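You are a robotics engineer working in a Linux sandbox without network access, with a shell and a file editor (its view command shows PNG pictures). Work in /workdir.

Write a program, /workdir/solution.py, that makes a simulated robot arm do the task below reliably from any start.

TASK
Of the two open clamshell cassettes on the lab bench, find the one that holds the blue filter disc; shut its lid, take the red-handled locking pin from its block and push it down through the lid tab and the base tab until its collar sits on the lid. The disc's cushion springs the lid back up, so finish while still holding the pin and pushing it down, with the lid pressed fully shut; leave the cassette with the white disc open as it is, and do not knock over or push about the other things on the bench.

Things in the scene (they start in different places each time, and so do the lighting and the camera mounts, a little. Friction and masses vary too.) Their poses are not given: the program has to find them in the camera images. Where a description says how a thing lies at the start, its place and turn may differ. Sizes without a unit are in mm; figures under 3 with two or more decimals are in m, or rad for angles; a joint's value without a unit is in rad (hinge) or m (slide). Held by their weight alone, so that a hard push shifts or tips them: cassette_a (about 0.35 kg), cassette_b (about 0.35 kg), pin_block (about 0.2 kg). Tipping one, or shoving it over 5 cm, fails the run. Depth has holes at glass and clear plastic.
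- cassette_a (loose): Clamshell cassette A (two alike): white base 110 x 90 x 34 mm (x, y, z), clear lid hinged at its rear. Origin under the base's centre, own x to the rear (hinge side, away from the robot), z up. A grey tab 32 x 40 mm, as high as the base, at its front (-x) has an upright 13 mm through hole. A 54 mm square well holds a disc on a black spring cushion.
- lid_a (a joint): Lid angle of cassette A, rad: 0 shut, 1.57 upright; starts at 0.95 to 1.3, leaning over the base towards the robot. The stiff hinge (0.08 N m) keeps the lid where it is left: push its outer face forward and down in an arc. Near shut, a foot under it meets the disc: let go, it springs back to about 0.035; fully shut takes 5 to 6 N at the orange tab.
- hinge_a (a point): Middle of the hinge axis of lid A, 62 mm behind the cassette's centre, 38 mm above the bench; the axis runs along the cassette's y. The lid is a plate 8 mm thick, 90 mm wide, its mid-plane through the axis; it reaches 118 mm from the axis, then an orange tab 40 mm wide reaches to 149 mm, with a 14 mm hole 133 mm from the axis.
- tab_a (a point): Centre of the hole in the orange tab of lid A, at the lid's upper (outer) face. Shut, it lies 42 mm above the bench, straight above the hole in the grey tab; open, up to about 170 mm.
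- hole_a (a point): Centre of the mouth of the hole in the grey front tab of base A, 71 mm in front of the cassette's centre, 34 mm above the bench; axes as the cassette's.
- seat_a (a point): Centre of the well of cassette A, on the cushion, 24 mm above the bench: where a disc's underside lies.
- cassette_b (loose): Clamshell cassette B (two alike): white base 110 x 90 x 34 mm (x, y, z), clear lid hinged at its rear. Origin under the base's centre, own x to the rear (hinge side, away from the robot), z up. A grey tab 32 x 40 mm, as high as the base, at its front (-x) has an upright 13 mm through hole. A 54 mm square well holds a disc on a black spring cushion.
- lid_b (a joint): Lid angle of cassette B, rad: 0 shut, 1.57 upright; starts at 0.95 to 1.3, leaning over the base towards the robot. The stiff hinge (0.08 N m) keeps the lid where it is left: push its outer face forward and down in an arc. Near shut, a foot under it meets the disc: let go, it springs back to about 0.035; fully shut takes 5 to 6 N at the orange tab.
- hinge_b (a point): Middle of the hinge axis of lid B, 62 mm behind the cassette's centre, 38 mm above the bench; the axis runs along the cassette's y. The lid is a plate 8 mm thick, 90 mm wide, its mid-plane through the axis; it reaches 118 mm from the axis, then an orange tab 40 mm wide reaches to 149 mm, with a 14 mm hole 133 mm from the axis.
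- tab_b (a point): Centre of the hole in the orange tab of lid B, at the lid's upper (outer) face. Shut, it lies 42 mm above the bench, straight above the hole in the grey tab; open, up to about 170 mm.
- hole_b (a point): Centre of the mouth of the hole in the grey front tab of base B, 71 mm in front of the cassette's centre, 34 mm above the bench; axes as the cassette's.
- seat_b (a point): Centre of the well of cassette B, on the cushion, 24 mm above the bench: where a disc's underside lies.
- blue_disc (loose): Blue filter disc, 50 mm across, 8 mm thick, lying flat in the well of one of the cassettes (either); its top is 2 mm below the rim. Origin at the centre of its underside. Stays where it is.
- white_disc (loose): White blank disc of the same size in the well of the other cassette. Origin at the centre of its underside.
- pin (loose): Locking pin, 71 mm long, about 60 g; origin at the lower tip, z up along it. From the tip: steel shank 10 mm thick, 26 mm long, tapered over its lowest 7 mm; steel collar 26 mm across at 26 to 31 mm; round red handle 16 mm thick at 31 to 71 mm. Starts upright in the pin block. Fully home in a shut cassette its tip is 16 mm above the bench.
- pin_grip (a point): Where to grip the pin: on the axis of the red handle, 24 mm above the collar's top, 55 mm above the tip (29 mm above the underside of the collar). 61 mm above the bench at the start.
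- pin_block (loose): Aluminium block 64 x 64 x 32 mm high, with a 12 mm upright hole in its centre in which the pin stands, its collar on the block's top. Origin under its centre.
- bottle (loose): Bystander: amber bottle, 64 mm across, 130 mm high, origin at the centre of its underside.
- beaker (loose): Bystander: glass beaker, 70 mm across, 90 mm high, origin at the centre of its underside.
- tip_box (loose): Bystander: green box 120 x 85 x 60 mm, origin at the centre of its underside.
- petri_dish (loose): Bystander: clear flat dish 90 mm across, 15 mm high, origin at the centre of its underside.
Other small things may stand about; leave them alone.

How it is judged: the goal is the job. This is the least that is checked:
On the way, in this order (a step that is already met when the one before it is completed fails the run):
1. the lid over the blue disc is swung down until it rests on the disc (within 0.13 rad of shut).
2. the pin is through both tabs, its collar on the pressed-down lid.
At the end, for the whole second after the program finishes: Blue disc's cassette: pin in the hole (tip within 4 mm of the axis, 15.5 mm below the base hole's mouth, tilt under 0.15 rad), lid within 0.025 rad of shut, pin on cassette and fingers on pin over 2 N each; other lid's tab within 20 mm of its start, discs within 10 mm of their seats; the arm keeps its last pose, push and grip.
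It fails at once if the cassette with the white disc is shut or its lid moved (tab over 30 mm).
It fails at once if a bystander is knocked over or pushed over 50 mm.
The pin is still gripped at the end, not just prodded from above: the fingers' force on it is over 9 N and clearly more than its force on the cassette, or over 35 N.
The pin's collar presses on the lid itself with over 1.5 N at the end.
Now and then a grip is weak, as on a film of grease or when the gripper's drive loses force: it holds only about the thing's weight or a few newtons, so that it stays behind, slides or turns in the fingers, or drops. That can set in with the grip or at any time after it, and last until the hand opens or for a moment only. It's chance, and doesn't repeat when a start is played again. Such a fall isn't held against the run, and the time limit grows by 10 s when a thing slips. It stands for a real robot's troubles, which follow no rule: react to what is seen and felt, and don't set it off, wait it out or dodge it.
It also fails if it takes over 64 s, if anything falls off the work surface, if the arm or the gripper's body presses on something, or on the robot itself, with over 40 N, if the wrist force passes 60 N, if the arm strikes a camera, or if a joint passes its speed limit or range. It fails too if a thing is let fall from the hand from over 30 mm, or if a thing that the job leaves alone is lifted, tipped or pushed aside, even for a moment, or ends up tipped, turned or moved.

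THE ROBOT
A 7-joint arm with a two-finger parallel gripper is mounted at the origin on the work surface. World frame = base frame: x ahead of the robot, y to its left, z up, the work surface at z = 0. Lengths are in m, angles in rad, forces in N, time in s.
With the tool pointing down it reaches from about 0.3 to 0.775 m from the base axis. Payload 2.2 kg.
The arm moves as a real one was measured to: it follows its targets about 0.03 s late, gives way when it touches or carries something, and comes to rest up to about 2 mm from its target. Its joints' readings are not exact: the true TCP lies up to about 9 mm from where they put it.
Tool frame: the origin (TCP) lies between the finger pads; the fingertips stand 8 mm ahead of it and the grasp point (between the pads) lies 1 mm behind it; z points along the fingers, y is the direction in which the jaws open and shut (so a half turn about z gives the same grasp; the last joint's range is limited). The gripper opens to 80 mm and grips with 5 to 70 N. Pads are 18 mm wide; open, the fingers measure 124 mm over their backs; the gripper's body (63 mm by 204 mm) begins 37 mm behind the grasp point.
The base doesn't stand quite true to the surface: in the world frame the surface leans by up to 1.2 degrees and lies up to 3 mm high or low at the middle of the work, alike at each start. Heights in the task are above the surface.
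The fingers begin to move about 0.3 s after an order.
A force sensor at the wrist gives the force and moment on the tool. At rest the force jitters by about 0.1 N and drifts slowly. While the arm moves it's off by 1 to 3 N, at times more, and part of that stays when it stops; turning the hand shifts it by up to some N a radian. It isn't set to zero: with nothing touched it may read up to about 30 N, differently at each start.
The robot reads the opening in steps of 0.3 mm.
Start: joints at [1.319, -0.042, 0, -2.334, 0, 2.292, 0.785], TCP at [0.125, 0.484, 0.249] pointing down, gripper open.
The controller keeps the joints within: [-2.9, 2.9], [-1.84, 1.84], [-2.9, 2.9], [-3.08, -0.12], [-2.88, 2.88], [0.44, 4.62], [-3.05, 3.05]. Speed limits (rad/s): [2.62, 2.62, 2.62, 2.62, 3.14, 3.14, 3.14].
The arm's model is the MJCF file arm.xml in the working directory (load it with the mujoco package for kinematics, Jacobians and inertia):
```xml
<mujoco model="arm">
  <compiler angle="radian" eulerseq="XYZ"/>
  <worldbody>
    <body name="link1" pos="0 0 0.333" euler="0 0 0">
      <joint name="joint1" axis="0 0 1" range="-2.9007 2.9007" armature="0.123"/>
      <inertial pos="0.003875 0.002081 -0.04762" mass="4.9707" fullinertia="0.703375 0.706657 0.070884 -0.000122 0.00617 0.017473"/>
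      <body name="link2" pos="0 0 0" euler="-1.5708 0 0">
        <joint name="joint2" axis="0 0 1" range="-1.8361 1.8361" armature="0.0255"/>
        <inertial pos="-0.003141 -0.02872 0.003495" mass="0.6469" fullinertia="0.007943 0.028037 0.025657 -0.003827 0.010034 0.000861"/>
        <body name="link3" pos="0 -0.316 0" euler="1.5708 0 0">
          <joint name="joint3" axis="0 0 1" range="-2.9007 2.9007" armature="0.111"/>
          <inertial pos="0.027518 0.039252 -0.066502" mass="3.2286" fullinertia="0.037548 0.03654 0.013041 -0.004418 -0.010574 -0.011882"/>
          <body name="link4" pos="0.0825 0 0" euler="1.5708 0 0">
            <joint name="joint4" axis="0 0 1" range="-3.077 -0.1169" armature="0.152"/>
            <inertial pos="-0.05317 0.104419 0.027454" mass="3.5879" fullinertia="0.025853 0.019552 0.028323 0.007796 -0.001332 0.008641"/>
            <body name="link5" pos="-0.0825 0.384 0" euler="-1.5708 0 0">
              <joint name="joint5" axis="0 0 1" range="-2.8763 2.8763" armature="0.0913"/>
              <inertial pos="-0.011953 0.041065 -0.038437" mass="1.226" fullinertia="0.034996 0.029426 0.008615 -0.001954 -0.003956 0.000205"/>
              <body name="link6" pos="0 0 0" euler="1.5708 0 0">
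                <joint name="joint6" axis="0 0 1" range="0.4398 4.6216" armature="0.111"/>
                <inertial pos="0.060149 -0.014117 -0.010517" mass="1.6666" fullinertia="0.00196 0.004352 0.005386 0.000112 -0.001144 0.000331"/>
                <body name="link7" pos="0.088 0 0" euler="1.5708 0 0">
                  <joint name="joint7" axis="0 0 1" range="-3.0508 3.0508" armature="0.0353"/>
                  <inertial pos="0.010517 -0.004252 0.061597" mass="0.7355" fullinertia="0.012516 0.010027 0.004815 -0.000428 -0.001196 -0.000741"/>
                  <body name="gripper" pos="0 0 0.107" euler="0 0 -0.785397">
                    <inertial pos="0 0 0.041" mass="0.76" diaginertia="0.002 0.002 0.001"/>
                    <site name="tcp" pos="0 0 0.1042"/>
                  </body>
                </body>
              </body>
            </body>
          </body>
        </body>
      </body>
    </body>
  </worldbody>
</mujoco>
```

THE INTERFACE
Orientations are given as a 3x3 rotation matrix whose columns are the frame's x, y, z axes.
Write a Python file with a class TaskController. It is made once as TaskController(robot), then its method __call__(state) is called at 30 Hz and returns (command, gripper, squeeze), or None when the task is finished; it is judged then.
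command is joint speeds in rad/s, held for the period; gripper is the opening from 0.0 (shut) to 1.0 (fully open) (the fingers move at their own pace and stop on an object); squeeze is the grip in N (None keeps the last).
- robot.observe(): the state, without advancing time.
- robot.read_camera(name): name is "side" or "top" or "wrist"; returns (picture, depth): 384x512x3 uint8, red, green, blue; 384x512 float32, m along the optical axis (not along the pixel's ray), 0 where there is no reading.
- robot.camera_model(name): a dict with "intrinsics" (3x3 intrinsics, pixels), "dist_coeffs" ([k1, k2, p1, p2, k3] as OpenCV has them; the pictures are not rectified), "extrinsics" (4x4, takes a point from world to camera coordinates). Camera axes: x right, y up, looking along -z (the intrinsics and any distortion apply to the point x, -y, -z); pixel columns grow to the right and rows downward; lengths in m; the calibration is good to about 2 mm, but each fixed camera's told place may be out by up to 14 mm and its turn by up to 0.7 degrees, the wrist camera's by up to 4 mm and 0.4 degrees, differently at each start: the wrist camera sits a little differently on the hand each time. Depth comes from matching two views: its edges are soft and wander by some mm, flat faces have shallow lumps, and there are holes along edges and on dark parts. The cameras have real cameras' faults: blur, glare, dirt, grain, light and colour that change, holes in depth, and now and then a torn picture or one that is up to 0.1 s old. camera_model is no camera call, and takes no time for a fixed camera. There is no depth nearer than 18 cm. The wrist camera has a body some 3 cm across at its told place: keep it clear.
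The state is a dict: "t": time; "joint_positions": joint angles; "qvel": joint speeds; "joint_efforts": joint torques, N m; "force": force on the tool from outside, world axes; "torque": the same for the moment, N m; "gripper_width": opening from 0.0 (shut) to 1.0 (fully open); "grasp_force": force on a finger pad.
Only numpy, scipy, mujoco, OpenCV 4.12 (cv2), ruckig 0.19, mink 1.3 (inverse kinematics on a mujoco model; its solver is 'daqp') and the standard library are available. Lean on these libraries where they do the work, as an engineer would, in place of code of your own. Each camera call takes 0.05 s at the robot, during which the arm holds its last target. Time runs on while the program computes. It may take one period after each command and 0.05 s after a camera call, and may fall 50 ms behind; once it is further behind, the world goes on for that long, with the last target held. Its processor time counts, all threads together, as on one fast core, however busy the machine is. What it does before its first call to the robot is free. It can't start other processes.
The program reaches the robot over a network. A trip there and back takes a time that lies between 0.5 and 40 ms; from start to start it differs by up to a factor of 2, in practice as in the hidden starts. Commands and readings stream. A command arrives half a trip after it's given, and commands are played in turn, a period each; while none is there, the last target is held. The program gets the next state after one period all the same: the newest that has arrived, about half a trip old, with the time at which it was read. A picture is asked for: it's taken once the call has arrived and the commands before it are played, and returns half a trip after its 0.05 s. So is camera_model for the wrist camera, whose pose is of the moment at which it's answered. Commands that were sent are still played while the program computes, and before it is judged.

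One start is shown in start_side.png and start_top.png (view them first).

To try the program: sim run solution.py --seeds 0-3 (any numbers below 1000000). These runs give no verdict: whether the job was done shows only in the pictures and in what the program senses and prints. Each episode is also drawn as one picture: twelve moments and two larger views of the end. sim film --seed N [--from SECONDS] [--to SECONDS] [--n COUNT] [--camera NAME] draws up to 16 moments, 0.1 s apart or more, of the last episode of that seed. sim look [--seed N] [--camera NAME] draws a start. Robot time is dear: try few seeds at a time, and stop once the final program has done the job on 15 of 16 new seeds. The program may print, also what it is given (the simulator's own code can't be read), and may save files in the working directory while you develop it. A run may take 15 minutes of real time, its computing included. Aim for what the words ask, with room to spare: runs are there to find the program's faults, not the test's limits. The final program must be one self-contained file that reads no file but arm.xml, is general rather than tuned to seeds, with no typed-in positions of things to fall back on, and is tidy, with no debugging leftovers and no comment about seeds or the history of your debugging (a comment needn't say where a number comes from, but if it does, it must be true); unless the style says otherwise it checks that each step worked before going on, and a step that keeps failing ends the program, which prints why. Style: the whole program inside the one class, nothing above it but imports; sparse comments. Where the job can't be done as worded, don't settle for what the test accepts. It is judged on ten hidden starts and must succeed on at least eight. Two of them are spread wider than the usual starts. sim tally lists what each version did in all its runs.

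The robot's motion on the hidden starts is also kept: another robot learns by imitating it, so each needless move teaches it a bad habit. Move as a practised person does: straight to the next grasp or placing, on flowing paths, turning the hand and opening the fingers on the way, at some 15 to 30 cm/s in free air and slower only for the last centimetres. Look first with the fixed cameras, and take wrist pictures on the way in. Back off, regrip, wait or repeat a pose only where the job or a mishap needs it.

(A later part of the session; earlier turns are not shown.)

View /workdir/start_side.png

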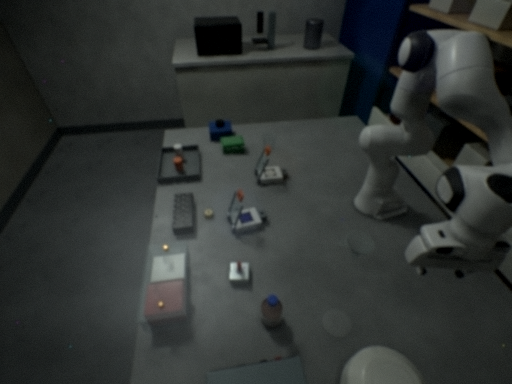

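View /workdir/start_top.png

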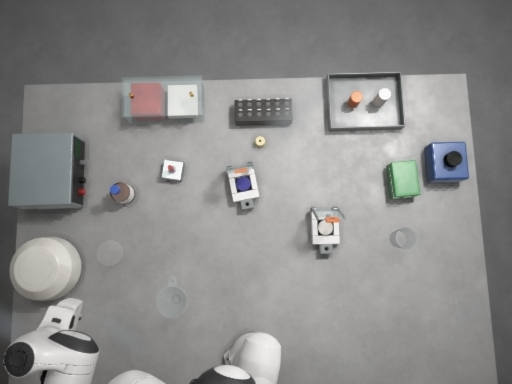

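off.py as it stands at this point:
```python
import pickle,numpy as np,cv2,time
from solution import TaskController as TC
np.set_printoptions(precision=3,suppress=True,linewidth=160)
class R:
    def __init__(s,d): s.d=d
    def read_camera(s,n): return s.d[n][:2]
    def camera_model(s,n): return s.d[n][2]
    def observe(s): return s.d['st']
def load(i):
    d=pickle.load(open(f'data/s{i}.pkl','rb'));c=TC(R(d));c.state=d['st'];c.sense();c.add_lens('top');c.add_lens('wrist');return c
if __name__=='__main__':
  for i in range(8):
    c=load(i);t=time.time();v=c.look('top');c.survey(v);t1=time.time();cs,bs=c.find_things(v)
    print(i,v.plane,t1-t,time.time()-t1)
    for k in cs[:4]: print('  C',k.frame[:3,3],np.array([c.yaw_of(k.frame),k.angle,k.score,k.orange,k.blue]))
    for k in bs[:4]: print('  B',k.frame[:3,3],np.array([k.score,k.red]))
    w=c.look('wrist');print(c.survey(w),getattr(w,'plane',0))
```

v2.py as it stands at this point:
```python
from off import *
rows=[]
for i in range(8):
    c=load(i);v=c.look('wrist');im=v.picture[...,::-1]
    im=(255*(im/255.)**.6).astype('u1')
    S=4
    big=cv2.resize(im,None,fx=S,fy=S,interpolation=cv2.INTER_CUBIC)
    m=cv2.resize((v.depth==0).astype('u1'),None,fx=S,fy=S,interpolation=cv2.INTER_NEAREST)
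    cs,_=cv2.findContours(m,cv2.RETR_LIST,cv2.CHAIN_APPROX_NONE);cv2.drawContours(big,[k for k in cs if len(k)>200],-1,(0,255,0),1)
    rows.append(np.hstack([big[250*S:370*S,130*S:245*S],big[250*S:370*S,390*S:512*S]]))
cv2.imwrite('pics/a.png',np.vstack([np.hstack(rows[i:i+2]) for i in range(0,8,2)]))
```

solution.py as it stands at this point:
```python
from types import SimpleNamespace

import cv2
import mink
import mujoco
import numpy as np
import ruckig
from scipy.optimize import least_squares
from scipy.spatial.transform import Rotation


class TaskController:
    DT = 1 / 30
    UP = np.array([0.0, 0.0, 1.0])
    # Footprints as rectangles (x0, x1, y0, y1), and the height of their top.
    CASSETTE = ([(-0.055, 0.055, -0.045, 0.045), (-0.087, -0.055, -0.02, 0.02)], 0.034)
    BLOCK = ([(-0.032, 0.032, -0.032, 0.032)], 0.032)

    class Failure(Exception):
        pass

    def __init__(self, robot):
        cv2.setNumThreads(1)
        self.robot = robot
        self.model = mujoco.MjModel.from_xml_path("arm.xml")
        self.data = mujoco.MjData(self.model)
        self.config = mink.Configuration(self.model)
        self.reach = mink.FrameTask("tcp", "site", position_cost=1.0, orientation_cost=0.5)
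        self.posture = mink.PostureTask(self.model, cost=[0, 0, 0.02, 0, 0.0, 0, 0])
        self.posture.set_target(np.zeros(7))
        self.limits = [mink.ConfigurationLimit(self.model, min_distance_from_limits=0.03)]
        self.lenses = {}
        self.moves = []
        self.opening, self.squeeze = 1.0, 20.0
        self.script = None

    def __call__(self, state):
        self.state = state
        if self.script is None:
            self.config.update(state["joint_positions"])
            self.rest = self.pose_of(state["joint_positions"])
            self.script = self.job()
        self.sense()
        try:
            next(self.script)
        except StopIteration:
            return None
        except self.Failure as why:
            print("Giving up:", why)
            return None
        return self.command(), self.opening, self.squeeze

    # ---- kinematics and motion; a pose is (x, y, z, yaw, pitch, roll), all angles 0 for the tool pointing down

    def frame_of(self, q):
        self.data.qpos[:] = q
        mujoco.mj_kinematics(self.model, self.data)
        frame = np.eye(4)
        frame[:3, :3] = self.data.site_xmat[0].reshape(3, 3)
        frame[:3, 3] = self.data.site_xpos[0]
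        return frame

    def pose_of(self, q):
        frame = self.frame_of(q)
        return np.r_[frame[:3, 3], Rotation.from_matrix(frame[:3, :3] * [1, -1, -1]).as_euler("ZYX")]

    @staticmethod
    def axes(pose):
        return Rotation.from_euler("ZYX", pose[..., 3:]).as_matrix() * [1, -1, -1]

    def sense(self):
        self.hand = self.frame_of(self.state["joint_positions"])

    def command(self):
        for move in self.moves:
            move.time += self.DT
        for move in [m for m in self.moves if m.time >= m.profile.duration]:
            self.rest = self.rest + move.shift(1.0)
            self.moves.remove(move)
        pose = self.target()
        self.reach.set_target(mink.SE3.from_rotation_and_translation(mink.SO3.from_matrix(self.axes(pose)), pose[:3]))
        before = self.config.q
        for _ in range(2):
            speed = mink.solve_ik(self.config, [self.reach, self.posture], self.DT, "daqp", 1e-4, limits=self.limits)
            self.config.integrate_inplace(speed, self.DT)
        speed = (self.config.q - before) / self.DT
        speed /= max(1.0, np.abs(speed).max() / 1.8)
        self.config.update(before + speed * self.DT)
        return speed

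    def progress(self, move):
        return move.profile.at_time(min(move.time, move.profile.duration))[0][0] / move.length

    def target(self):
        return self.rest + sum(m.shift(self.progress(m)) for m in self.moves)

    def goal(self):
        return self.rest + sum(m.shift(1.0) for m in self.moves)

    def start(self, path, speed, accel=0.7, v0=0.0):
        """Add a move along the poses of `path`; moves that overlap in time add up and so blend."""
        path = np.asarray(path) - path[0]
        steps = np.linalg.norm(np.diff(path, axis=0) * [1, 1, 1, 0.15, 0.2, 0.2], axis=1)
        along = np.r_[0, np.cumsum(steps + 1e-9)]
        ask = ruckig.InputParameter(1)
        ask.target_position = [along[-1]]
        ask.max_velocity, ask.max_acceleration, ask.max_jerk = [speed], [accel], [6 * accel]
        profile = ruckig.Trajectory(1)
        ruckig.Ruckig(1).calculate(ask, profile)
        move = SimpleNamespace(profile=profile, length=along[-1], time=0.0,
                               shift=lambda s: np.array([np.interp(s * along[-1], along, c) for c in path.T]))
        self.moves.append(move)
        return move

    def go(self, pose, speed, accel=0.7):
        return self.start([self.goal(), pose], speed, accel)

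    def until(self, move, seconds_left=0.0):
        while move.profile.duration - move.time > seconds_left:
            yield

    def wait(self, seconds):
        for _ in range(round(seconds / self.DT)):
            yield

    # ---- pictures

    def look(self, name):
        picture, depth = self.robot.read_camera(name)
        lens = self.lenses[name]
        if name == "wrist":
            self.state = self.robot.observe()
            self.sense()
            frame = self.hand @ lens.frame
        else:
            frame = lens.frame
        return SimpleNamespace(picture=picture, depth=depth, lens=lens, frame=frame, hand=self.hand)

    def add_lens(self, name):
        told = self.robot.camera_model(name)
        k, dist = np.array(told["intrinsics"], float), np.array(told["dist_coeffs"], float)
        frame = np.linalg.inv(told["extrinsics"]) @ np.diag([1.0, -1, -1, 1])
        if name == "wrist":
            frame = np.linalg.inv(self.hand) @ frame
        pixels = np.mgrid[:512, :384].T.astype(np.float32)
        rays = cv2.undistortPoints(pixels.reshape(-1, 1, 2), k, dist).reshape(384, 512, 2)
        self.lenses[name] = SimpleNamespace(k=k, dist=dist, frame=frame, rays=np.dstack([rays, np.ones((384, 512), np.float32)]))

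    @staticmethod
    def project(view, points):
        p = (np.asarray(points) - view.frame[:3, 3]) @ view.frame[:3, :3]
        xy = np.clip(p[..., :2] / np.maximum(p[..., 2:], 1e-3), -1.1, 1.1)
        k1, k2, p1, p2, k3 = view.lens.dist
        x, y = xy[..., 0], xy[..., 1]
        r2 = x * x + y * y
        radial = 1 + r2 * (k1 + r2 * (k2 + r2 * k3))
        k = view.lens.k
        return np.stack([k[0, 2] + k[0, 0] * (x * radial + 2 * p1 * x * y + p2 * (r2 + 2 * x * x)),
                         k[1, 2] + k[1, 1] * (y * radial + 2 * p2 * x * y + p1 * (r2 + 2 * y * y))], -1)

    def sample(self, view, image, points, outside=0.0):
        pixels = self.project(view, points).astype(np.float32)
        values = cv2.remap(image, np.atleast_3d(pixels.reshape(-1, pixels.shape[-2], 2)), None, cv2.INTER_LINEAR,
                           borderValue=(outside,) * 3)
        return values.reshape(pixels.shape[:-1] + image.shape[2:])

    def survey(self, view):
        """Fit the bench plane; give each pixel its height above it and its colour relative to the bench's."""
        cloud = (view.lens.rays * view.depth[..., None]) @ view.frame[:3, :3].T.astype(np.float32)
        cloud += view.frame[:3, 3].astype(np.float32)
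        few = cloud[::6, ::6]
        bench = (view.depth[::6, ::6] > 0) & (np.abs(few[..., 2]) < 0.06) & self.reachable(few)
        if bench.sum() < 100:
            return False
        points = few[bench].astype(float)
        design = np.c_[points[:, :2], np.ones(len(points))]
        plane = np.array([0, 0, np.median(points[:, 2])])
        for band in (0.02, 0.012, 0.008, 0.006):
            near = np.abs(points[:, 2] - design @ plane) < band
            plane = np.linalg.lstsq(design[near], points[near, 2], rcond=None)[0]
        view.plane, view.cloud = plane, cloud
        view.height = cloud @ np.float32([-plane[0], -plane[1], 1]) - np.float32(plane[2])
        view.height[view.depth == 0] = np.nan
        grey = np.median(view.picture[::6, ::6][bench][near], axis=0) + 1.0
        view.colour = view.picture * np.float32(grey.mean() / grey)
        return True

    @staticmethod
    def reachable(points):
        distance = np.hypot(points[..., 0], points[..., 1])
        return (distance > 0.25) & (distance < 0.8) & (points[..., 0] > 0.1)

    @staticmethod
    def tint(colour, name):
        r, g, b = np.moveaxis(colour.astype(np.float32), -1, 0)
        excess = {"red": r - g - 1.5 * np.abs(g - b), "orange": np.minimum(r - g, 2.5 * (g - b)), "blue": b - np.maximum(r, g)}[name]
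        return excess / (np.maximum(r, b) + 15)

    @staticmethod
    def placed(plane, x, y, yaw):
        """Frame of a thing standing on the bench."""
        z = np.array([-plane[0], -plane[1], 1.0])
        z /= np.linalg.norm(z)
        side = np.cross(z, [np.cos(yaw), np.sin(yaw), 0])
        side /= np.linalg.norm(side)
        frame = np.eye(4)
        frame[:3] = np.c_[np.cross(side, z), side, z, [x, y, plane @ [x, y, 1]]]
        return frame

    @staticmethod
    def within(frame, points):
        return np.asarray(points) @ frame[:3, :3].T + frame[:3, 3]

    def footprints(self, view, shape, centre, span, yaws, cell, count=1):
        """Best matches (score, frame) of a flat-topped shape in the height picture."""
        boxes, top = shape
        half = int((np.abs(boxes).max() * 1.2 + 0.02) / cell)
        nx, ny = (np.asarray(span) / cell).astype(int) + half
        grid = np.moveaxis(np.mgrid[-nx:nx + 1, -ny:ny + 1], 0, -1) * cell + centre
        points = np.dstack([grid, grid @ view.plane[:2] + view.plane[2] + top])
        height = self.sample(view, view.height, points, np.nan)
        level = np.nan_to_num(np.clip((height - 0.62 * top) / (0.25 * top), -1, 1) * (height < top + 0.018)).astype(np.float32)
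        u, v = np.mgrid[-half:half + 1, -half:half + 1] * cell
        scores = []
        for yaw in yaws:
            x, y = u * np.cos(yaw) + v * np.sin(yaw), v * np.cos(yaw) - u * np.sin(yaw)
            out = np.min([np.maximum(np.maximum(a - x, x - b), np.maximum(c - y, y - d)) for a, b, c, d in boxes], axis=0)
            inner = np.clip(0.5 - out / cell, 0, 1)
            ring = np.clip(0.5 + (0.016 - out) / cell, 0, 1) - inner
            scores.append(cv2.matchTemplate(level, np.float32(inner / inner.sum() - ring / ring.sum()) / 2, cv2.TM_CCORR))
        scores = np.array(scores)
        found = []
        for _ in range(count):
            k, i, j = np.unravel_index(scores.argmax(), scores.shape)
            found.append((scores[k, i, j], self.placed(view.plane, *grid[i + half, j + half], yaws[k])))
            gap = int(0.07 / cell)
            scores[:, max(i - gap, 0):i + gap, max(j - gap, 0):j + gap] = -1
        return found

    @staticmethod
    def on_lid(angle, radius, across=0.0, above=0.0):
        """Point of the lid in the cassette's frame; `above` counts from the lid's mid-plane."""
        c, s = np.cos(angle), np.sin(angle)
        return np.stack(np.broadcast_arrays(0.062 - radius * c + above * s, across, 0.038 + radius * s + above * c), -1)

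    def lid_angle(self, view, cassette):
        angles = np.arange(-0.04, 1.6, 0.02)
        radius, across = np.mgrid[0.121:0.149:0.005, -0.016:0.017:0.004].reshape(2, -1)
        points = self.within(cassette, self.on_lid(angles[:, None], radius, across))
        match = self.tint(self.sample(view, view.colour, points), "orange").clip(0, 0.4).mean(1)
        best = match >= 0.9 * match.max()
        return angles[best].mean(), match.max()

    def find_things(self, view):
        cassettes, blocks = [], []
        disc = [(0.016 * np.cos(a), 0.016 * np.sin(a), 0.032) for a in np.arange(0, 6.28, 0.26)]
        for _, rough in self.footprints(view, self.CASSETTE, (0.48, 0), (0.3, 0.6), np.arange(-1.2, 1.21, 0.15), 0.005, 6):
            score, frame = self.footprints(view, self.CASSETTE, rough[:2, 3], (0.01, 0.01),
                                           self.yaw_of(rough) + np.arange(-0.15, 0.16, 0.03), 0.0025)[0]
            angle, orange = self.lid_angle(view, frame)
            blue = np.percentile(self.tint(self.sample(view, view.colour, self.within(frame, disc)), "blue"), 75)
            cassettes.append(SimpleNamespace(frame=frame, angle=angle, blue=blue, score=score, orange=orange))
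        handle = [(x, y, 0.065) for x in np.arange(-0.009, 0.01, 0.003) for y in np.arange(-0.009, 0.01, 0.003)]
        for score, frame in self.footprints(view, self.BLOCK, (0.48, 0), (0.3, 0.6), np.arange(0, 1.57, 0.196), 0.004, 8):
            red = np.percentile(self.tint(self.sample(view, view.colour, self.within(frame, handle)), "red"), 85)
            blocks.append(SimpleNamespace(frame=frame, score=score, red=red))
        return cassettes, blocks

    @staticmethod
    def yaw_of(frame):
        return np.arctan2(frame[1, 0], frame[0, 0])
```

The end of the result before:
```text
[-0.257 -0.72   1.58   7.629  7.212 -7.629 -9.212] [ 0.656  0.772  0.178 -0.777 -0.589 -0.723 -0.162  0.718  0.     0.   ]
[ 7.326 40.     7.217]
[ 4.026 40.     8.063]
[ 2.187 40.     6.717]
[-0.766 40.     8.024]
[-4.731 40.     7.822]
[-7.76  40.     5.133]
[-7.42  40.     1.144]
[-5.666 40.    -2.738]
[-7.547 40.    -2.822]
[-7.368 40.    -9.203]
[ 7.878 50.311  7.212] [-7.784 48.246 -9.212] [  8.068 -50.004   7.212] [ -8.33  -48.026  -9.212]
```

```bash
cd /workdir; python - <<'E'
s=open('solution.py').read()
s=s.replace('''    class Failure(Exception):''','''    # Outline of the right finger's pad as the wrist camera sees it with the hand open, tool frame, mm.
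    PAD = [(7.9, 50, 7.2), (7.4, 40, 7.2), (4, 40, 8), (2.2, 40, 6.7), (-0.8, 40, 8), (-4.7, 40, 7.8), (-7.7, 40, 5.1),
           (-7.4, 40, 1.1), (-5.7, 40, -2.7), (-7.5, 40, -2.8), (-7.4, 40, -9.2), (-8, 48, -9.2)]

    class Failure(Exception):''')
s+='''
    @staticmethod
    def ring(radius, z, count=24):
        turn = np.linspace(0, 2 * np.pi, count, endpoint=False)
        return np.c_[radius * np.cos(turn), radius * np.sin(turn), np.full(count, z)]

    def edges(self, view, vertices, image, convex, reach):
        """Walk the outline of `vertices` and find, across it, the steepest fall of `image` from inside to outside."""
        pixels = self.project(view, vertices)
        order = np.arange(len(pixels))
        if convex:
            order = cv2.convexHull(np.float32(pixels), clockwise=True, returnPoints=False).ravel()
            order = np.r_[order, order[0]]
        sides = np.diff(pixels[order], axis=0)
        lengths = np.linalg.norm(sides, axis=1) + 1e-9
        along = np.r_[0, np.cumsum(lengths)]
        side, share = np.divmod(np.interp(np.arange(1, along[-1], 2.5), along, np.arange(len(along))), 1)
        side, share = side.astype(int), share[:, None]
        normal = sides[side, ::-1] * [-1, 1] / lengths[side, None]
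        point = pixels[order[side]] + share * sides[side]
        steps = np.arange(-reach - 3, reach + 4)
        across = np.float32(point[:, None] + normal[:, None] * steps[:, None])
        profile = cv2.remap(image, across, None, cv2.INTER_LINEAR, borderMode=cv2.BORDER_REPLICATE)
        fall = profile[:, :-2] - profile[:, 2:]
        peak = 2 + (fall[:, 2:-2] * (1 - 0.4 * (steps[3:-3] / reach) ** 2)).argmax(1)
        around = np.take_along_axis(fall, peak[:, None] + np.arange(-2, 3), 1)
        strength = around[:, 2]
        weight = (around - 0.4 * strength[:, None]).clip(1e-9)
        edge = point + normal * (steps[peak + 1] + weight @ np.arange(-2, 3) / weight.sum(1))[:, None]
        good = (strength > max(0.25 * np.percentile(strength, 75), 1e-3)) & (np.abs(edge - [255.5, 191.5]) < [253, 189]).all(1)
        return SimpleNamespace(a=order[side], b=order[side + 1], share=share, normal=normal, edge=edge, good=good)

    def fit(self, view, shapes, images, guess, prior, spread, reaches=(8, 4, 3), convex=True):
        """Adjust parameters until the outlines shapes(parameters) lie on edges; also return the share that does."""
        images = [cv2.GaussianBlur(image, (0, 0), 0.9) for image in images]
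        prior, spread = np.asarray(prior, float), np.asarray(spread, float)

        def gaps(x):
            out = []
            for vertices, e in zip(shapes(prior + x * spread), found):
                pixels = self.project(view, vertices)
                gap = ((pixels[e.a] + e.share * (pixels[e.b] - pixels[e.a]) - e.edge) * e.normal).sum(1)
                out.append(np.where(e.good, gap, 50))
            return np.concatenate(out)

        def residuals(x):
            gap = gaps(x) / (0.3 * reach)
            return np.r_[0.6 * np.sign(gap) * np.sqrt(np.log1p(gap ** 2)), x]

        x = (np.asarray(guess) - prior) / spread
        for reach in reaches:
            found = [self.edges(view, v, image, convex, reach) for v, image in zip(shapes(prior + x * spread), images)]
            x = least_squares(residuals, x, max_nfev=6, xtol=1e-3, ftol=1e-3).x
        view.found = found
        return prior + x * spread, np.mean(np.abs(gaps(x)) < 1.5)

    def slide(self, view, patches, span, cell):
        """Level shift that puts each patch (points, image) best onto its colour, and how well it does."""
        shifts = np.mgrid[-span:span + 1e-6:cell, -span:span + 1e-6:cell, 0:1].reshape(3, -1).T
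        match = np.mean([self.sample(view, image, points + shifts[:, None]).clip(0, 0.2).mean(1)
                         for points, image in patches], axis=0) / 0.2
        return shifts[match >= 0.93 * match.max()].mean(0), match.max()

    def calibrate(self, view):
        """Find where the wrist camera really sits, from where it sees the open fingers."""
        right = np.array(self.PAD) / 1000
        pads = [right[::-1], right * [1, -1, 1]]
        view.frame = view.lens.frame
        dark = -np.log(view.picture.mean(2, dtype=np.float32) + 20)
        soft = cv2.GaussianBlur(dark, (0, 0), 1.5)
        shifts = np.mgrid[-6:6.1:0.8, -6:6.1:0.8, -6:6.1:1.5].reshape(3, -1).T / 1000
        match = 0
        for pad in pads:
            pixels = self.project(view, pad - shifts[:, None])
            sides = np.diff(pixels, axis=1)
            lengths = np.linalg.norm(sides, axis=2)
            middle, normal = pixels[:, :-1] + sides / 2, sides[..., ::-1] * [-2, 2] / lengths[..., None]
            inside, outside = (cv2.remap(soft, np.float32(middle + s * normal), None, cv2.INTER_LINEAR) for s in (-1, 1))
            match = match + ((inside - outside).clip(-0.25, 0.25) * lengths).sum(1)
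        return self.fit(view, lambda shift: [pad - shift for pad in pads], [dark, dark], shifts[match.argmax()],
                        np.zeros(3), [0.004] * 3, (4, 3), convex=False)

    def tab_corners(self, angle):
        return self.on_lid(angle, *np.mgrid[0.118:0.149:2j, -0.02:0.02:2j, -0.004:0.004:2j].reshape(3, -1))

    def tab_patch(self, angle):
        return self.on_lid(angle, *np.mgrid[0.121:0.146:5j, -0.017:0.017:6j].reshape(2, -1))

    def see_open(self, view, cassette, angle):
        """The open cassette's frame and lid angle, from its orange tab and blue disc."""
        orange, blue = self.tint(view.colour, "orange"), self.tint(view.colour, "blue")
        start = np.r_[cassette[:2, 3], self.yaw_of(cassette), angle]
        frame = self.placed(view.plane, *start[:3])
        shift, match = self.slide(view, [(self.within(frame, self.tab_patch(angle)), orange),
                                         (self.within(frame, self.ring(0.02, 0.032)), blue)], 0.048, 0.003)
        start[:2] += shift[:2]

        def shapes(p):
            frame = self.placed(view.plane, *p[:3])
            return self.within(frame, self.tab_corners(p[3])), self.within(frame, self.ring(0.025, 0.032))

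        p, share = self.fit(view, shapes, [orange, blue], start, start, [0.01, 0.01, 0.06, 0.06], (12, 6, 3))
        return self.placed(view.plane, *p[:3]), p[3], min(match, share)

    def see_shut(self, view, cassette):
        """The shut cassette's frame, from its orange tab and the hole in it."""
        orange = self.tint(view.colour, "orange")
        bright = view.colour[..., 0] / 255
        yaw, angle = self.yaw_of(cassette), 0.035
        frame = self.placed(view.plane, *cassette[:2, 3], yaw)
        shift, match = self.slide(view, [(self.within(frame, self.tab_patch(angle)), orange)], 0.036, 0.002)
        start = np.r_[self.within(frame, [-0.071, 0, 0])[:2] + shift[:2], yaw]
        rim = self.ring(0.007, 0)
        rim = self.on_lid(angle, 0.133 + rim[:, 0], rim[:, 1], 0.004)

        def frame_at(p):
            return self.placed(view.plane, p[0] + 0.071 * np.cos(p[2]), p[1] + 0.071 * np.sin(p[2]), p[2])

        def shapes(p):
            frame = frame_at(p)
            return self.within(frame, self.tab_corners(angle)), self.within(frame, rim)

        p, share = self.fit(view, shapes, [orange, -bright], start, start, [0.005, 0.005, 0.1])
        return frame_at(p), min(match, share)

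    def handle(self, radius=0.008, count=24):
        """The handle's two rims, about the grip point."""
        return np.r_[self.ring(radius, -0.024, count), self.ring(radius, 0.016, count)]

    def see_standing(self, view, grip, height):
        """Grip point of the upright pin, which lies `height` above the bench somewhere near `grip`."""
        red = self.tint(view.colour, "red")
        frame = self.placed(view.plane, *grip[:2], 0)
        inner = np.concatenate([self.ring(0.005, height + z, 6) for z in (-0.02, -0.01, 0, 0.008, 0.016)])
        shift, match = self.slide(view, [(self.within(frame, inner), red)], 0.04, 0.002)
        start, rims = grip[:2] + shift[:2], self.handle() + height * self.UP
        p, share = self.fit(view, lambda p: [self.within(self.placed(view.plane, *p, 0), rims)], [red], start, start, [0.005] * 2)
        return self.within(self.placed(view.plane, *p, 0), height * self.UP), min(match, share)
'''
open('solution.py','w').write(s)
E
cat > off2.py <<'E'
from off import *
def draw(v,pad=25,S=4,size=360):
    E=np.concatenate([e.edge for e in v.found]);G=np.concatenate([e.good for e in v.found])
    im=cv2.resize(v.picture[...,::-1],None,fx=S,fy=S,interpolation=cv2.INTER_CUBIC)
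    for p,g in zip(E,G): cv2.circle(im,tuple(int(x) for x in (p+.5)*S),2,(0,255,0) if g else (255,0,255),-1)
    a=np.clip((E.min(0)-pad)*S,0,None).astype(int);b=((E.max(0)+pad)*S).astype(int)
    im=im[a[1]:b[1],a[0]:b[0]];k=size/max(im.shape[:2]);im=cv2.resize(im,None,fx=k,fy=k,interpolation=cv2.INTER_AREA)
    o=np.zeros((size,size,3),'u1');o[:im.shape[0],:im.shape[1]]=im[:size,:size];return o
def sheet(ims,f,n=5):
    while len(ims)%n: ims.append(ims[0]*0)
    cv2.imwrite(f,np.vstack([np.hstack(ims[i:i+n]) for i in range(0,len(ims),n)]))
class LR:
    def __init__(s,L): s.L=L
    def camera_model(s,n): return s.L['models'][n]
    def read_camera(s,n): return s.p['im'],s.p['de']
    def observe(s): return s.p[s.which]
def replay(seed):
    L=pickle.load(open(f'data/e{seed}.pkl','rb'));r=LR(L);c=TC(r);c.state=L['ticks'][0]['st'];c.sense();c.add_lens('top');c.add_lens('wrist')
    def view(p,which='after'):
        r.p=p;r.which=which;return c.look(p['name'])
    return L,c,view
if __name__=='__main__':
  for i in range(8):
    c=load(i);v=c.look('wrist');t=time.time();o,q=c.calibrate(v);print(i,o*1e3,q,time.time()-t)
  ims=[]
  for s in (0,1):
    L,c,view=replay(s);P=L['pics'];v=view(P[0]);c.survey(v);cs,bs=c.find_things(v);k=max(cs[:2],key=lambda k:k.blue)
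    o,q=c.calibrate(view(P[1]));c.lenses['wrist'].frame[:3,3]+=o;print('cal',o*1e3,'top',k.frame[:3,3],c.yaw_of(k.frame),k.angle)
    for p in P[2:]:
      for w in (['before','after'] if p['tag']=='fly' else ['after']):
        v=view(p,w);t=time.time()
        if not c.survey(v): continue
        if p['tag'] in('fly','cass'):
            f,a,q=c.see_open(v,k.frame,k.angle);print(p['tag'],w,f[:3,3]*1e3,'%.3f %.3f q%.2f'%(c.yaw_of(f),a,q),'hole',c.within(f,[-.071,0,.042])*1e3,end=' ')
        elif p['tag']=='pin':
            g,q=c.see_standing(v,bs[0].frame[:3,3],.061);print('pin',g*1e3,'q%.2f'%q,v.hand[:3,3]*1e3,end=' ')
        elif p['tag']=='hole':
            g,q=c.see_shut(v,f);print('hole',c.within(g,[-.071,0,.042])*1e3,'%.3f q%.2f'%(c.yaw_of(g),q),v.hand[:3,3]*1e3,end=' ')
        else: continue
        print(v.plane,'%.0fms'%((time.time()-t)*1e3))
        if w=='after': ims.append(draw(v))
  sheet(ims,'pics/a.png')
E
python off2.py
```

View /workdir/pics/a.png

```text
0 [-4.589 -5.557  0.11 ] 0.4144144144144144 0.01832890510559082
1 [-2.178 -4.68   5.303] 0.23931623931623933 0.019604206085205078
2 [0.145 7.488 2.353] 0.3 0.01824498176574707
3 [-3.057  7.123  3.04 ] 0.33035714285714285 0.018551349639892578
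4 [-2.658 -7.31   4.645] 0.3076923076923077 0.017007112503051758
5 [ 2.908  3.174 -2.108] 0.49056603773584906 0.015105247497558594
6 [6.97  1.248 1.9  ] 0.3944954128440367 0.02051711082458496
7 [ 2.375 -2.446  6.503] 0.3474576271186441 0.017072677612304688
cal [-4.148 -5.981  0.105] top [ 0.617 -0.015  0.004] 0.0901046380317065 1.17
fly before [594.835 -13.976  -6.337] 0.083 1.170 q0.37 hole [524.801 -20.486  36.766] [-0.017  0.014  0.004] 29ms
fly after [600.938 -23.481  -6.888] 0.084 1.170 q0.36 hole [530.949 -30.012  36.284] [-0.018  0.014  0.004] 27ms
fly before [595.435 -11.281  -5.851] 0.116 1.166 q0.86 hole [525.634 -20.149  37.209] [-0.017  0.016  0.004] 36ms
fly after [602.501 -19.652  -7.123] 0.103 1.166 q0.86 hole [532.656 -27.638  36.039] [-0.018  0.016  0.004] 33ms
fly before [597.53  -10.037  -5.277] 0.126 1.147 q0.78 hole [527.804 -19.672  37.74 ] [-0.017  0.017  0.005] 37ms
fly after [599.489 -10.34   -5.662] 0.124 1.147 q0.78 hole [529.759 -19.885  37.369] [-0.017  0.018  0.005] 35ms
cass after [597.334 -10.128  -5.314] 0.123 1.151 q0.79 hole [527.579 -19.537  37.707] [-0.017  0.017  0.005] 35ms
pin [657.495 152.678  58.401] q0.81 [672.589 192.135 159.527] [-0.014  0.014  0.004] 22ms
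pin [657.74  153.074  58.664] q0.81 [668.211 160.367 117.046] [-0.015  0.015  0.005] 23ms
pin [657.998 153.288  58.915] q0.66 [667.962 160.501  87.341] [-0.014  0.015  0.005] 21ms
hole [527.856 -19.069  37.38 ] 0.140 q0.61 [542.285  23.439 185.76 ] [-0.016  0.017  0.004] 33ms
hole [527.519 -19.251  37.708] 0.125 q0.81 [541.983  23.963 145.951] [-0.016  0.018  0.004] 36ms
hole [527.028 -19.79   37.926] 0.133 q0.81 [541.546  24.337 121.041] [-0.016  0.018  0.005] 27ms
hole [526.961 -19.885  38.074] 0.146 q0.81 [541.14   24.538 106.013] [-0.016  0.018  0.005] 30ms
cal [-0.458 -4.977  5.286] top [ 0.492 -0.152 -0.   ] -0.02972943586300891 1.25
fly before [ 485.823 -170.408  -12.128] -0.029 1.250 q0.43 hole [ 415.626 -168.872   31.175] [-0.018  0.013 -0.001] 30ms
fly after [ 489.205 -181.162  -12.785] -0.029 1.250 q0.43 hole [ 419.053 -179.616   30.589] [-0.019  0.013 -0.001] 27ms
fly before [ 486.787 -167.222  -11.884] -0.089 1.282 q0.66 hole [ 416.84  -161.542   31.477] [-0.018  0.016 -0.   ] 33ms
fly after [ 491.733 -177.88   -13.713] -0.100 1.282 q0.64 hole [ 421.955 -171.476   29.82 ] [-0.02   0.016 -0.001] 36ms
fly before [ 488.508 -166.999  -11.724] -0.079 1.287 q0.79 hole [ 418.483 -162.143   31.611] [-0.018  0.017 -0.   ] 32ms
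fly after [ 490.333 -168.008  -12.116] -0.080 1.287 q0.77 hole [ 420.316 -163.094   31.225] [-0.018  0.017 -0.001] 34ms
cass after [ 488.495 -167.215  -11.748] -0.074 1.288 q0.78 hole [ 418.441 -162.726   31.579] [-0.018  0.017 -0.   ] 34ms
pin [562.058 320.826  56.83 ] q0.86 [552.681 330.199 159.599] [-0.013  0.008  0.001] 23ms
pin [561.845 321.942  56.994] q0.52 [564.823 315.783 120.734] [-0.014  0.009  0.001] 22ms
pin [562.003 322.137  57.087] q0.55 [564.487 315.751  90.857] [-0.014  0.009  0.001] 23ms
hole [ 418.145 -165.658   31.074] -0.065 q0.97 [ 421.617 -172.566  184.213] [-0.018  0.019 -0.   ] 27ms
hole [ 418.179 -165.35    31.35 ] -0.063 q0.97 [ 421.162 -172.161  144.336] [-0.017  0.02  -0.   ] 24ms
hole [ 418.265 -165.232   31.548] -0.065 q0.89 [ 420.671 -171.801  119.422] [-0.017  0.02   0.   ] 28ms
hole [ 418.252 -165.031   31.681] -0.063 q0.77 [ 420.226 -171.52   104.373] [-0.017  0.02   0.   ] 24ms
```

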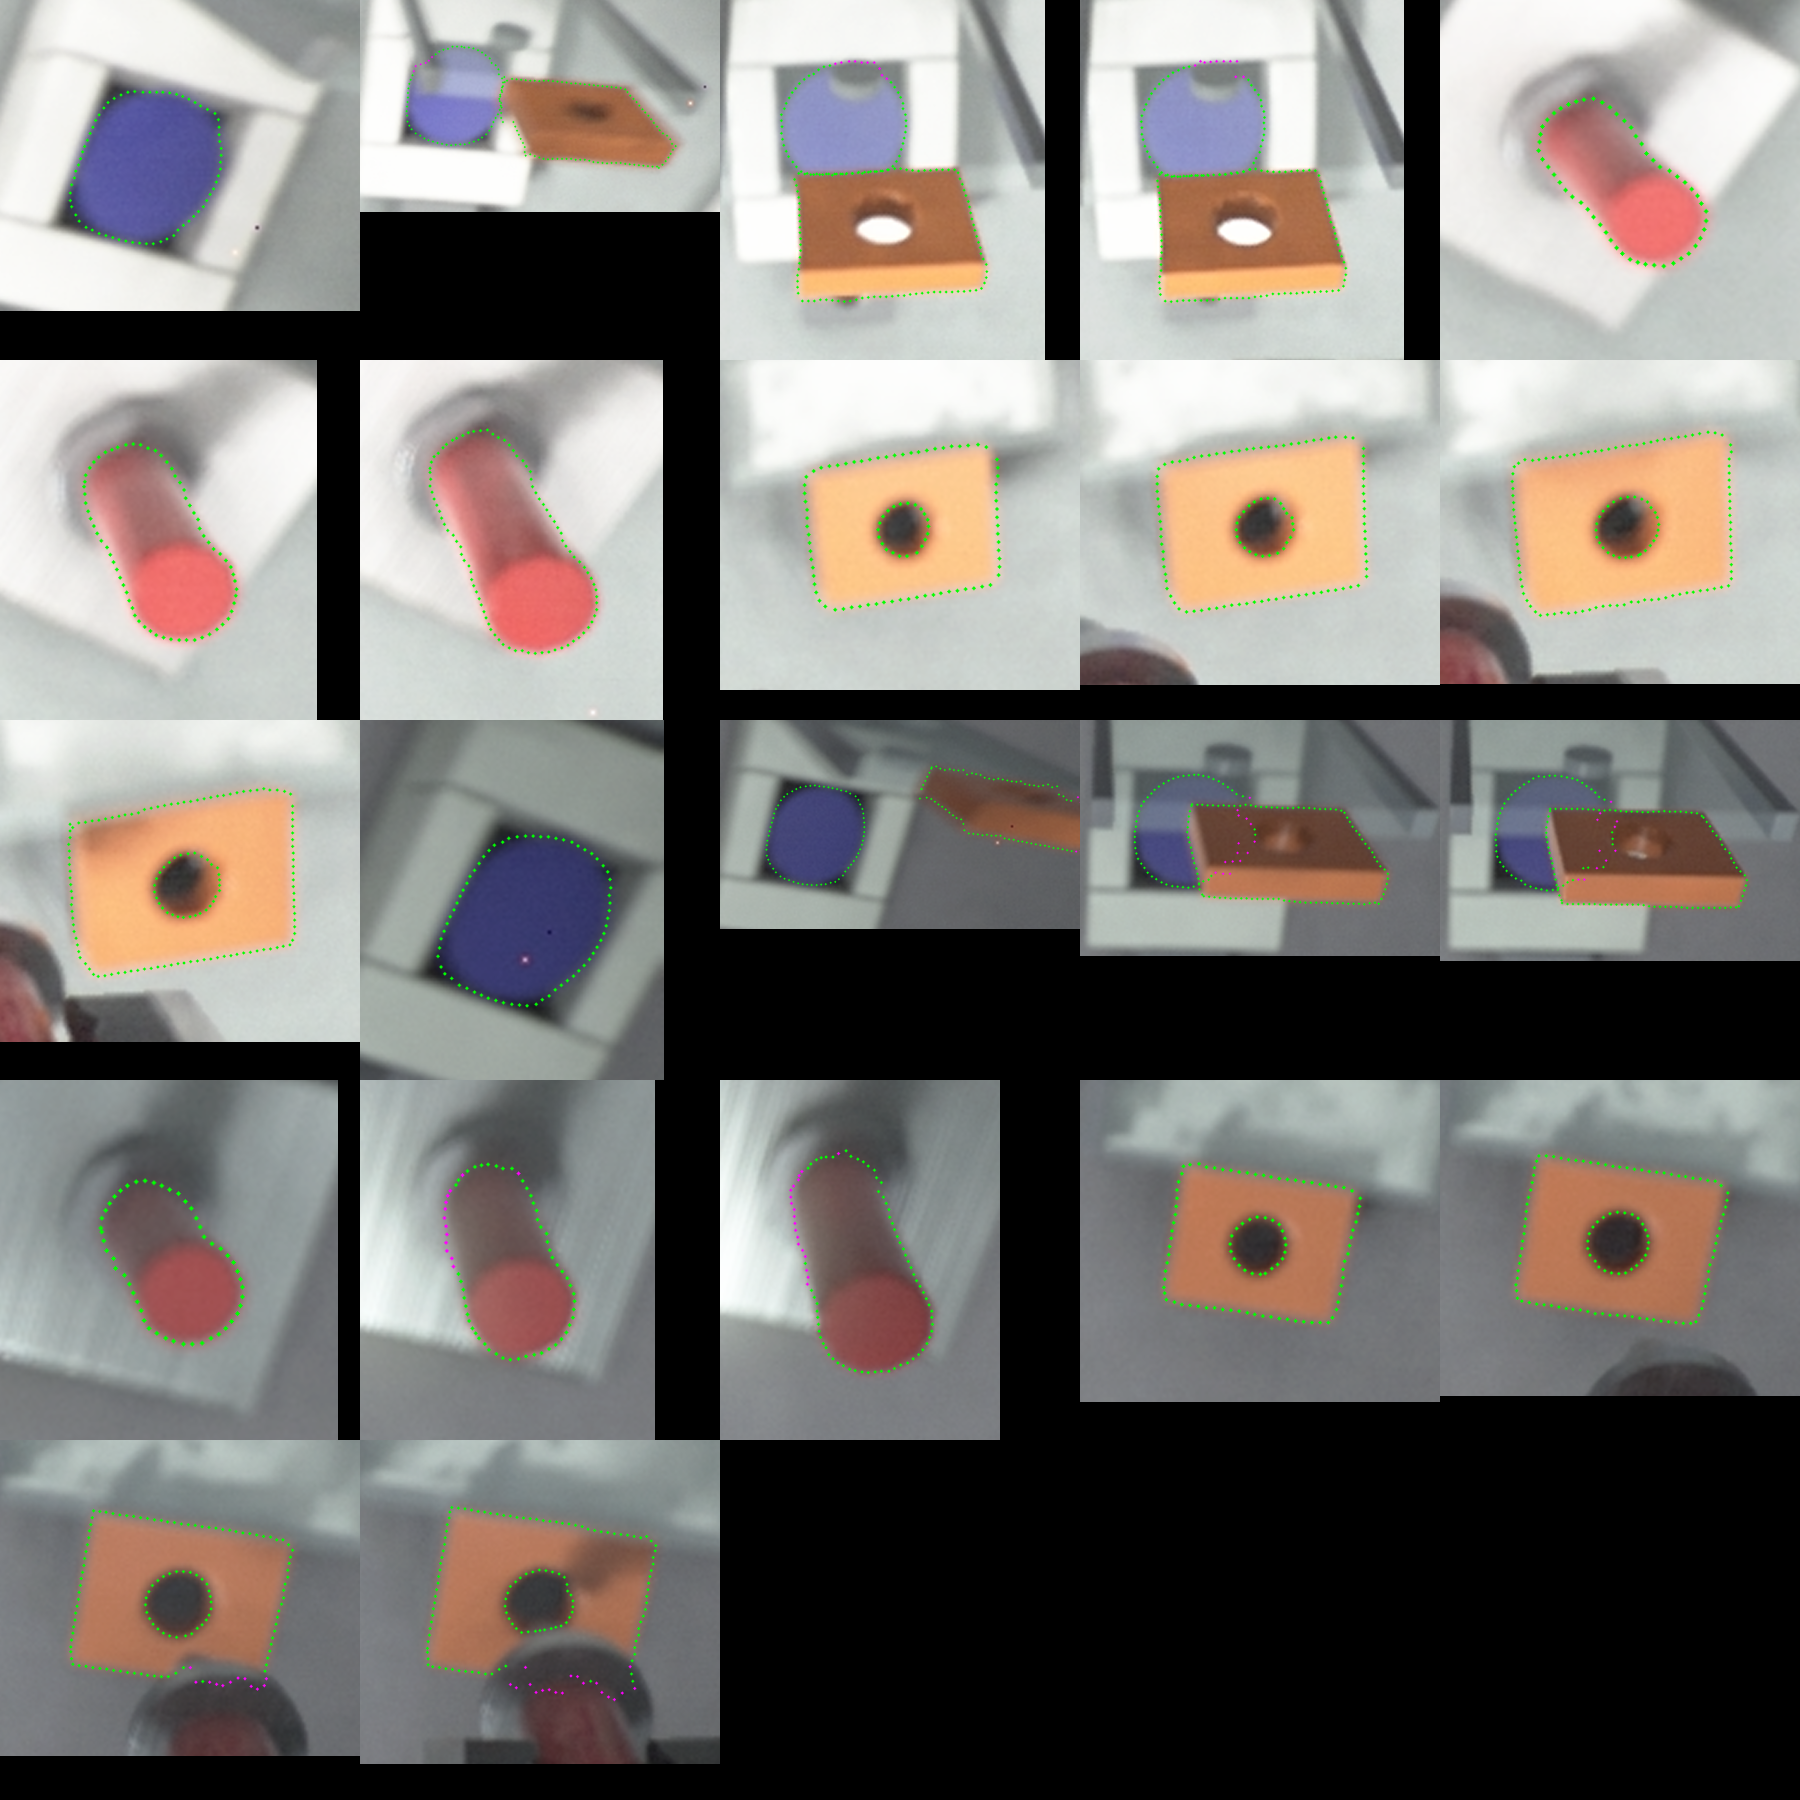

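```bash
cd /workdir; sed -i 's/pads = \[right\[::-1\], right \* \[1, -1, 1\]\]/pads = [right, right[::-1] * [1, -1, 1]]/' solution.py; python off2.py | cut -c1-130 | grep -v fly
cat > v4.py <<'E'
from off2 import *
ims=[]
for s in (0,1):
    L,c,view=replay(s);P=L['pics']
    o,q=c.calibrate(view(P[1]));c.lenses['wrist'].frame[:3,3]+=o
    for p in [p for p in P if p['tag']=='hole'][1:2]:
        v=view(p);c.survey(v)
        red=c.tint(v.colour,'red');ex=(v.colour[...,0]-v.colour[...,1])/80
        row=[]
        for im in (v.picture[...,::-1],cv2.applyColorMap(np.clip(red*500,0,255).astype('u1'),cv2.COLORMAP_TURBO),cv2.applyColorMap(np.clip(ex*255,0,255).astype('u1'),cv2.COLORMAP_TURBO)):
            im=cv2.resize(im,None,fx=4,fy=4,interpolation=cv2.INTER_CUBIC)
            for r,z in((.008,.016),(.008,-.024),(.013,-.024),(.013,-.029),(.002,-.055)):
                for u in c.project(v,c.within(v.hand,c.ring(r,z)*[1,1,-1]+[0,0,-.001])): cv2.circle(im,tuple(int(x) for x in (u+.5)*4),1,(0,255,0),-1)
            row.append(im[220*4:,250*4:400*4])
        ims.append(np.hstack(row))
cv2.imwrite('pics/b.png',np.vstack(ims))
E
python v4.py
```

View /workdir/pics/b.png

```text
0 [ 1.841 -1.74   1.44 ] 0.9819819819819819 0.01781296730041504
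1 [1.38  2.466 0.962] 0.990909090909091 0.016495704650878906
2 [ 3.069 -0.65   0.109] 0.7247706422018348 0.01834273338317871
3 [-0.396 -0.529  1.859] 0.9821428571428571 0.01886272430419922
4 [-0.892 -0.403 -2.785] 0.9904761904761905 0.01499176025390625
5 [-2.573 -1.186 -1.577] 0.9252336448598131 0.01614975929260254
6 [-0.208 -1.464  3.163] 0.9824561403508771 0.015670299530029297
7 [-0.301  0.883  1.328] 0.972972972972973 0.01732921600341797
cal [ 1.844 -1.739  1.431] top [ 0.617 -0.015  0.004] 0.0901046380317065 1.17
cass after [603.682 -13.818  -6.619] 0.123 1.151 q0.79 hole [533.931 -23.252  36.401] [-0.017  0.017  0.004] 32ms
pin [663.352 148.257  57.059] q0.80 [672.589 192.135 159.527] [-0.014  0.014  0.003] 19ms
pin [663.657 148.626  57.339] q0.82 [668.211 160.367 117.046] [-0.015  0.015  0.004] 20ms
pin [663.859 148.888  57.601] q0.68 [667.962 160.501  87.341] [-0.014  0.015  0.004] 21ms
hole [533.768 -23.49   36.056] 0.140 q0.60 [542.285  23.439 185.76 ] [-0.016  0.017  0.003] 32ms
hole [533.4   -23.719  36.391] 0.125 q0.80 [541.983  23.963 145.951] [-0.016  0.018  0.003] 32ms
hole [532.902 -24.18   36.614] 0.133 q0.82 [541.546  24.337 121.041] [-0.016  0.018  0.004] 25ms
hole [532.827 -24.273  36.762] 0.147 q0.80 [541.14   24.538 106.013] [-0.016  0.018  0.004] 27ms
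cal [1.38  2.465 0.953] top [ 0.492 -0.152 -0.   ] -0.02972943586300891 1.25
cass after [ 490.109 -174.704   -7.401] -0.073 1.288 q0.77 hole [ 420.054 -170.22    35.926] [-0.018  0.017  0.004] 34ms
pin [564.58  313.667  61.148] q0.86 [552.681 330.199 159.599] [-0.013  0.008  0.005] 24ms
pin [564.337 314.695  61.32 ] q0.52 [564.823 315.783 120.734] [-0.014  0.009  0.005] 22ms
pin [564.459 314.931  61.413] q0.55 [564.487 315.751  90.857] [-0.014  0.009  0.005] 24ms
hole [ 420.659 -172.906   35.405] -0.066 q0.97 [ 421.617 -172.566  184.213] [-0.018  0.019  0.004] 28ms
hole [ 420.697 -172.579   35.688] -0.062 q0.97 [ 421.162 -172.161  144.336] [-0.017  0.02   0.004] 28ms
hole [ 420.774 -172.47    35.891] -0.064 q0.89 [ 420.671 -171.801  119.422] [-0.017  0.02   0.005] 27ms
hole [ 420.754 -172.263   36.026] -0.064 q0.77 [ 420.226 -171.52   104.373] [-0.017  0.02   0.005] 25ms
```

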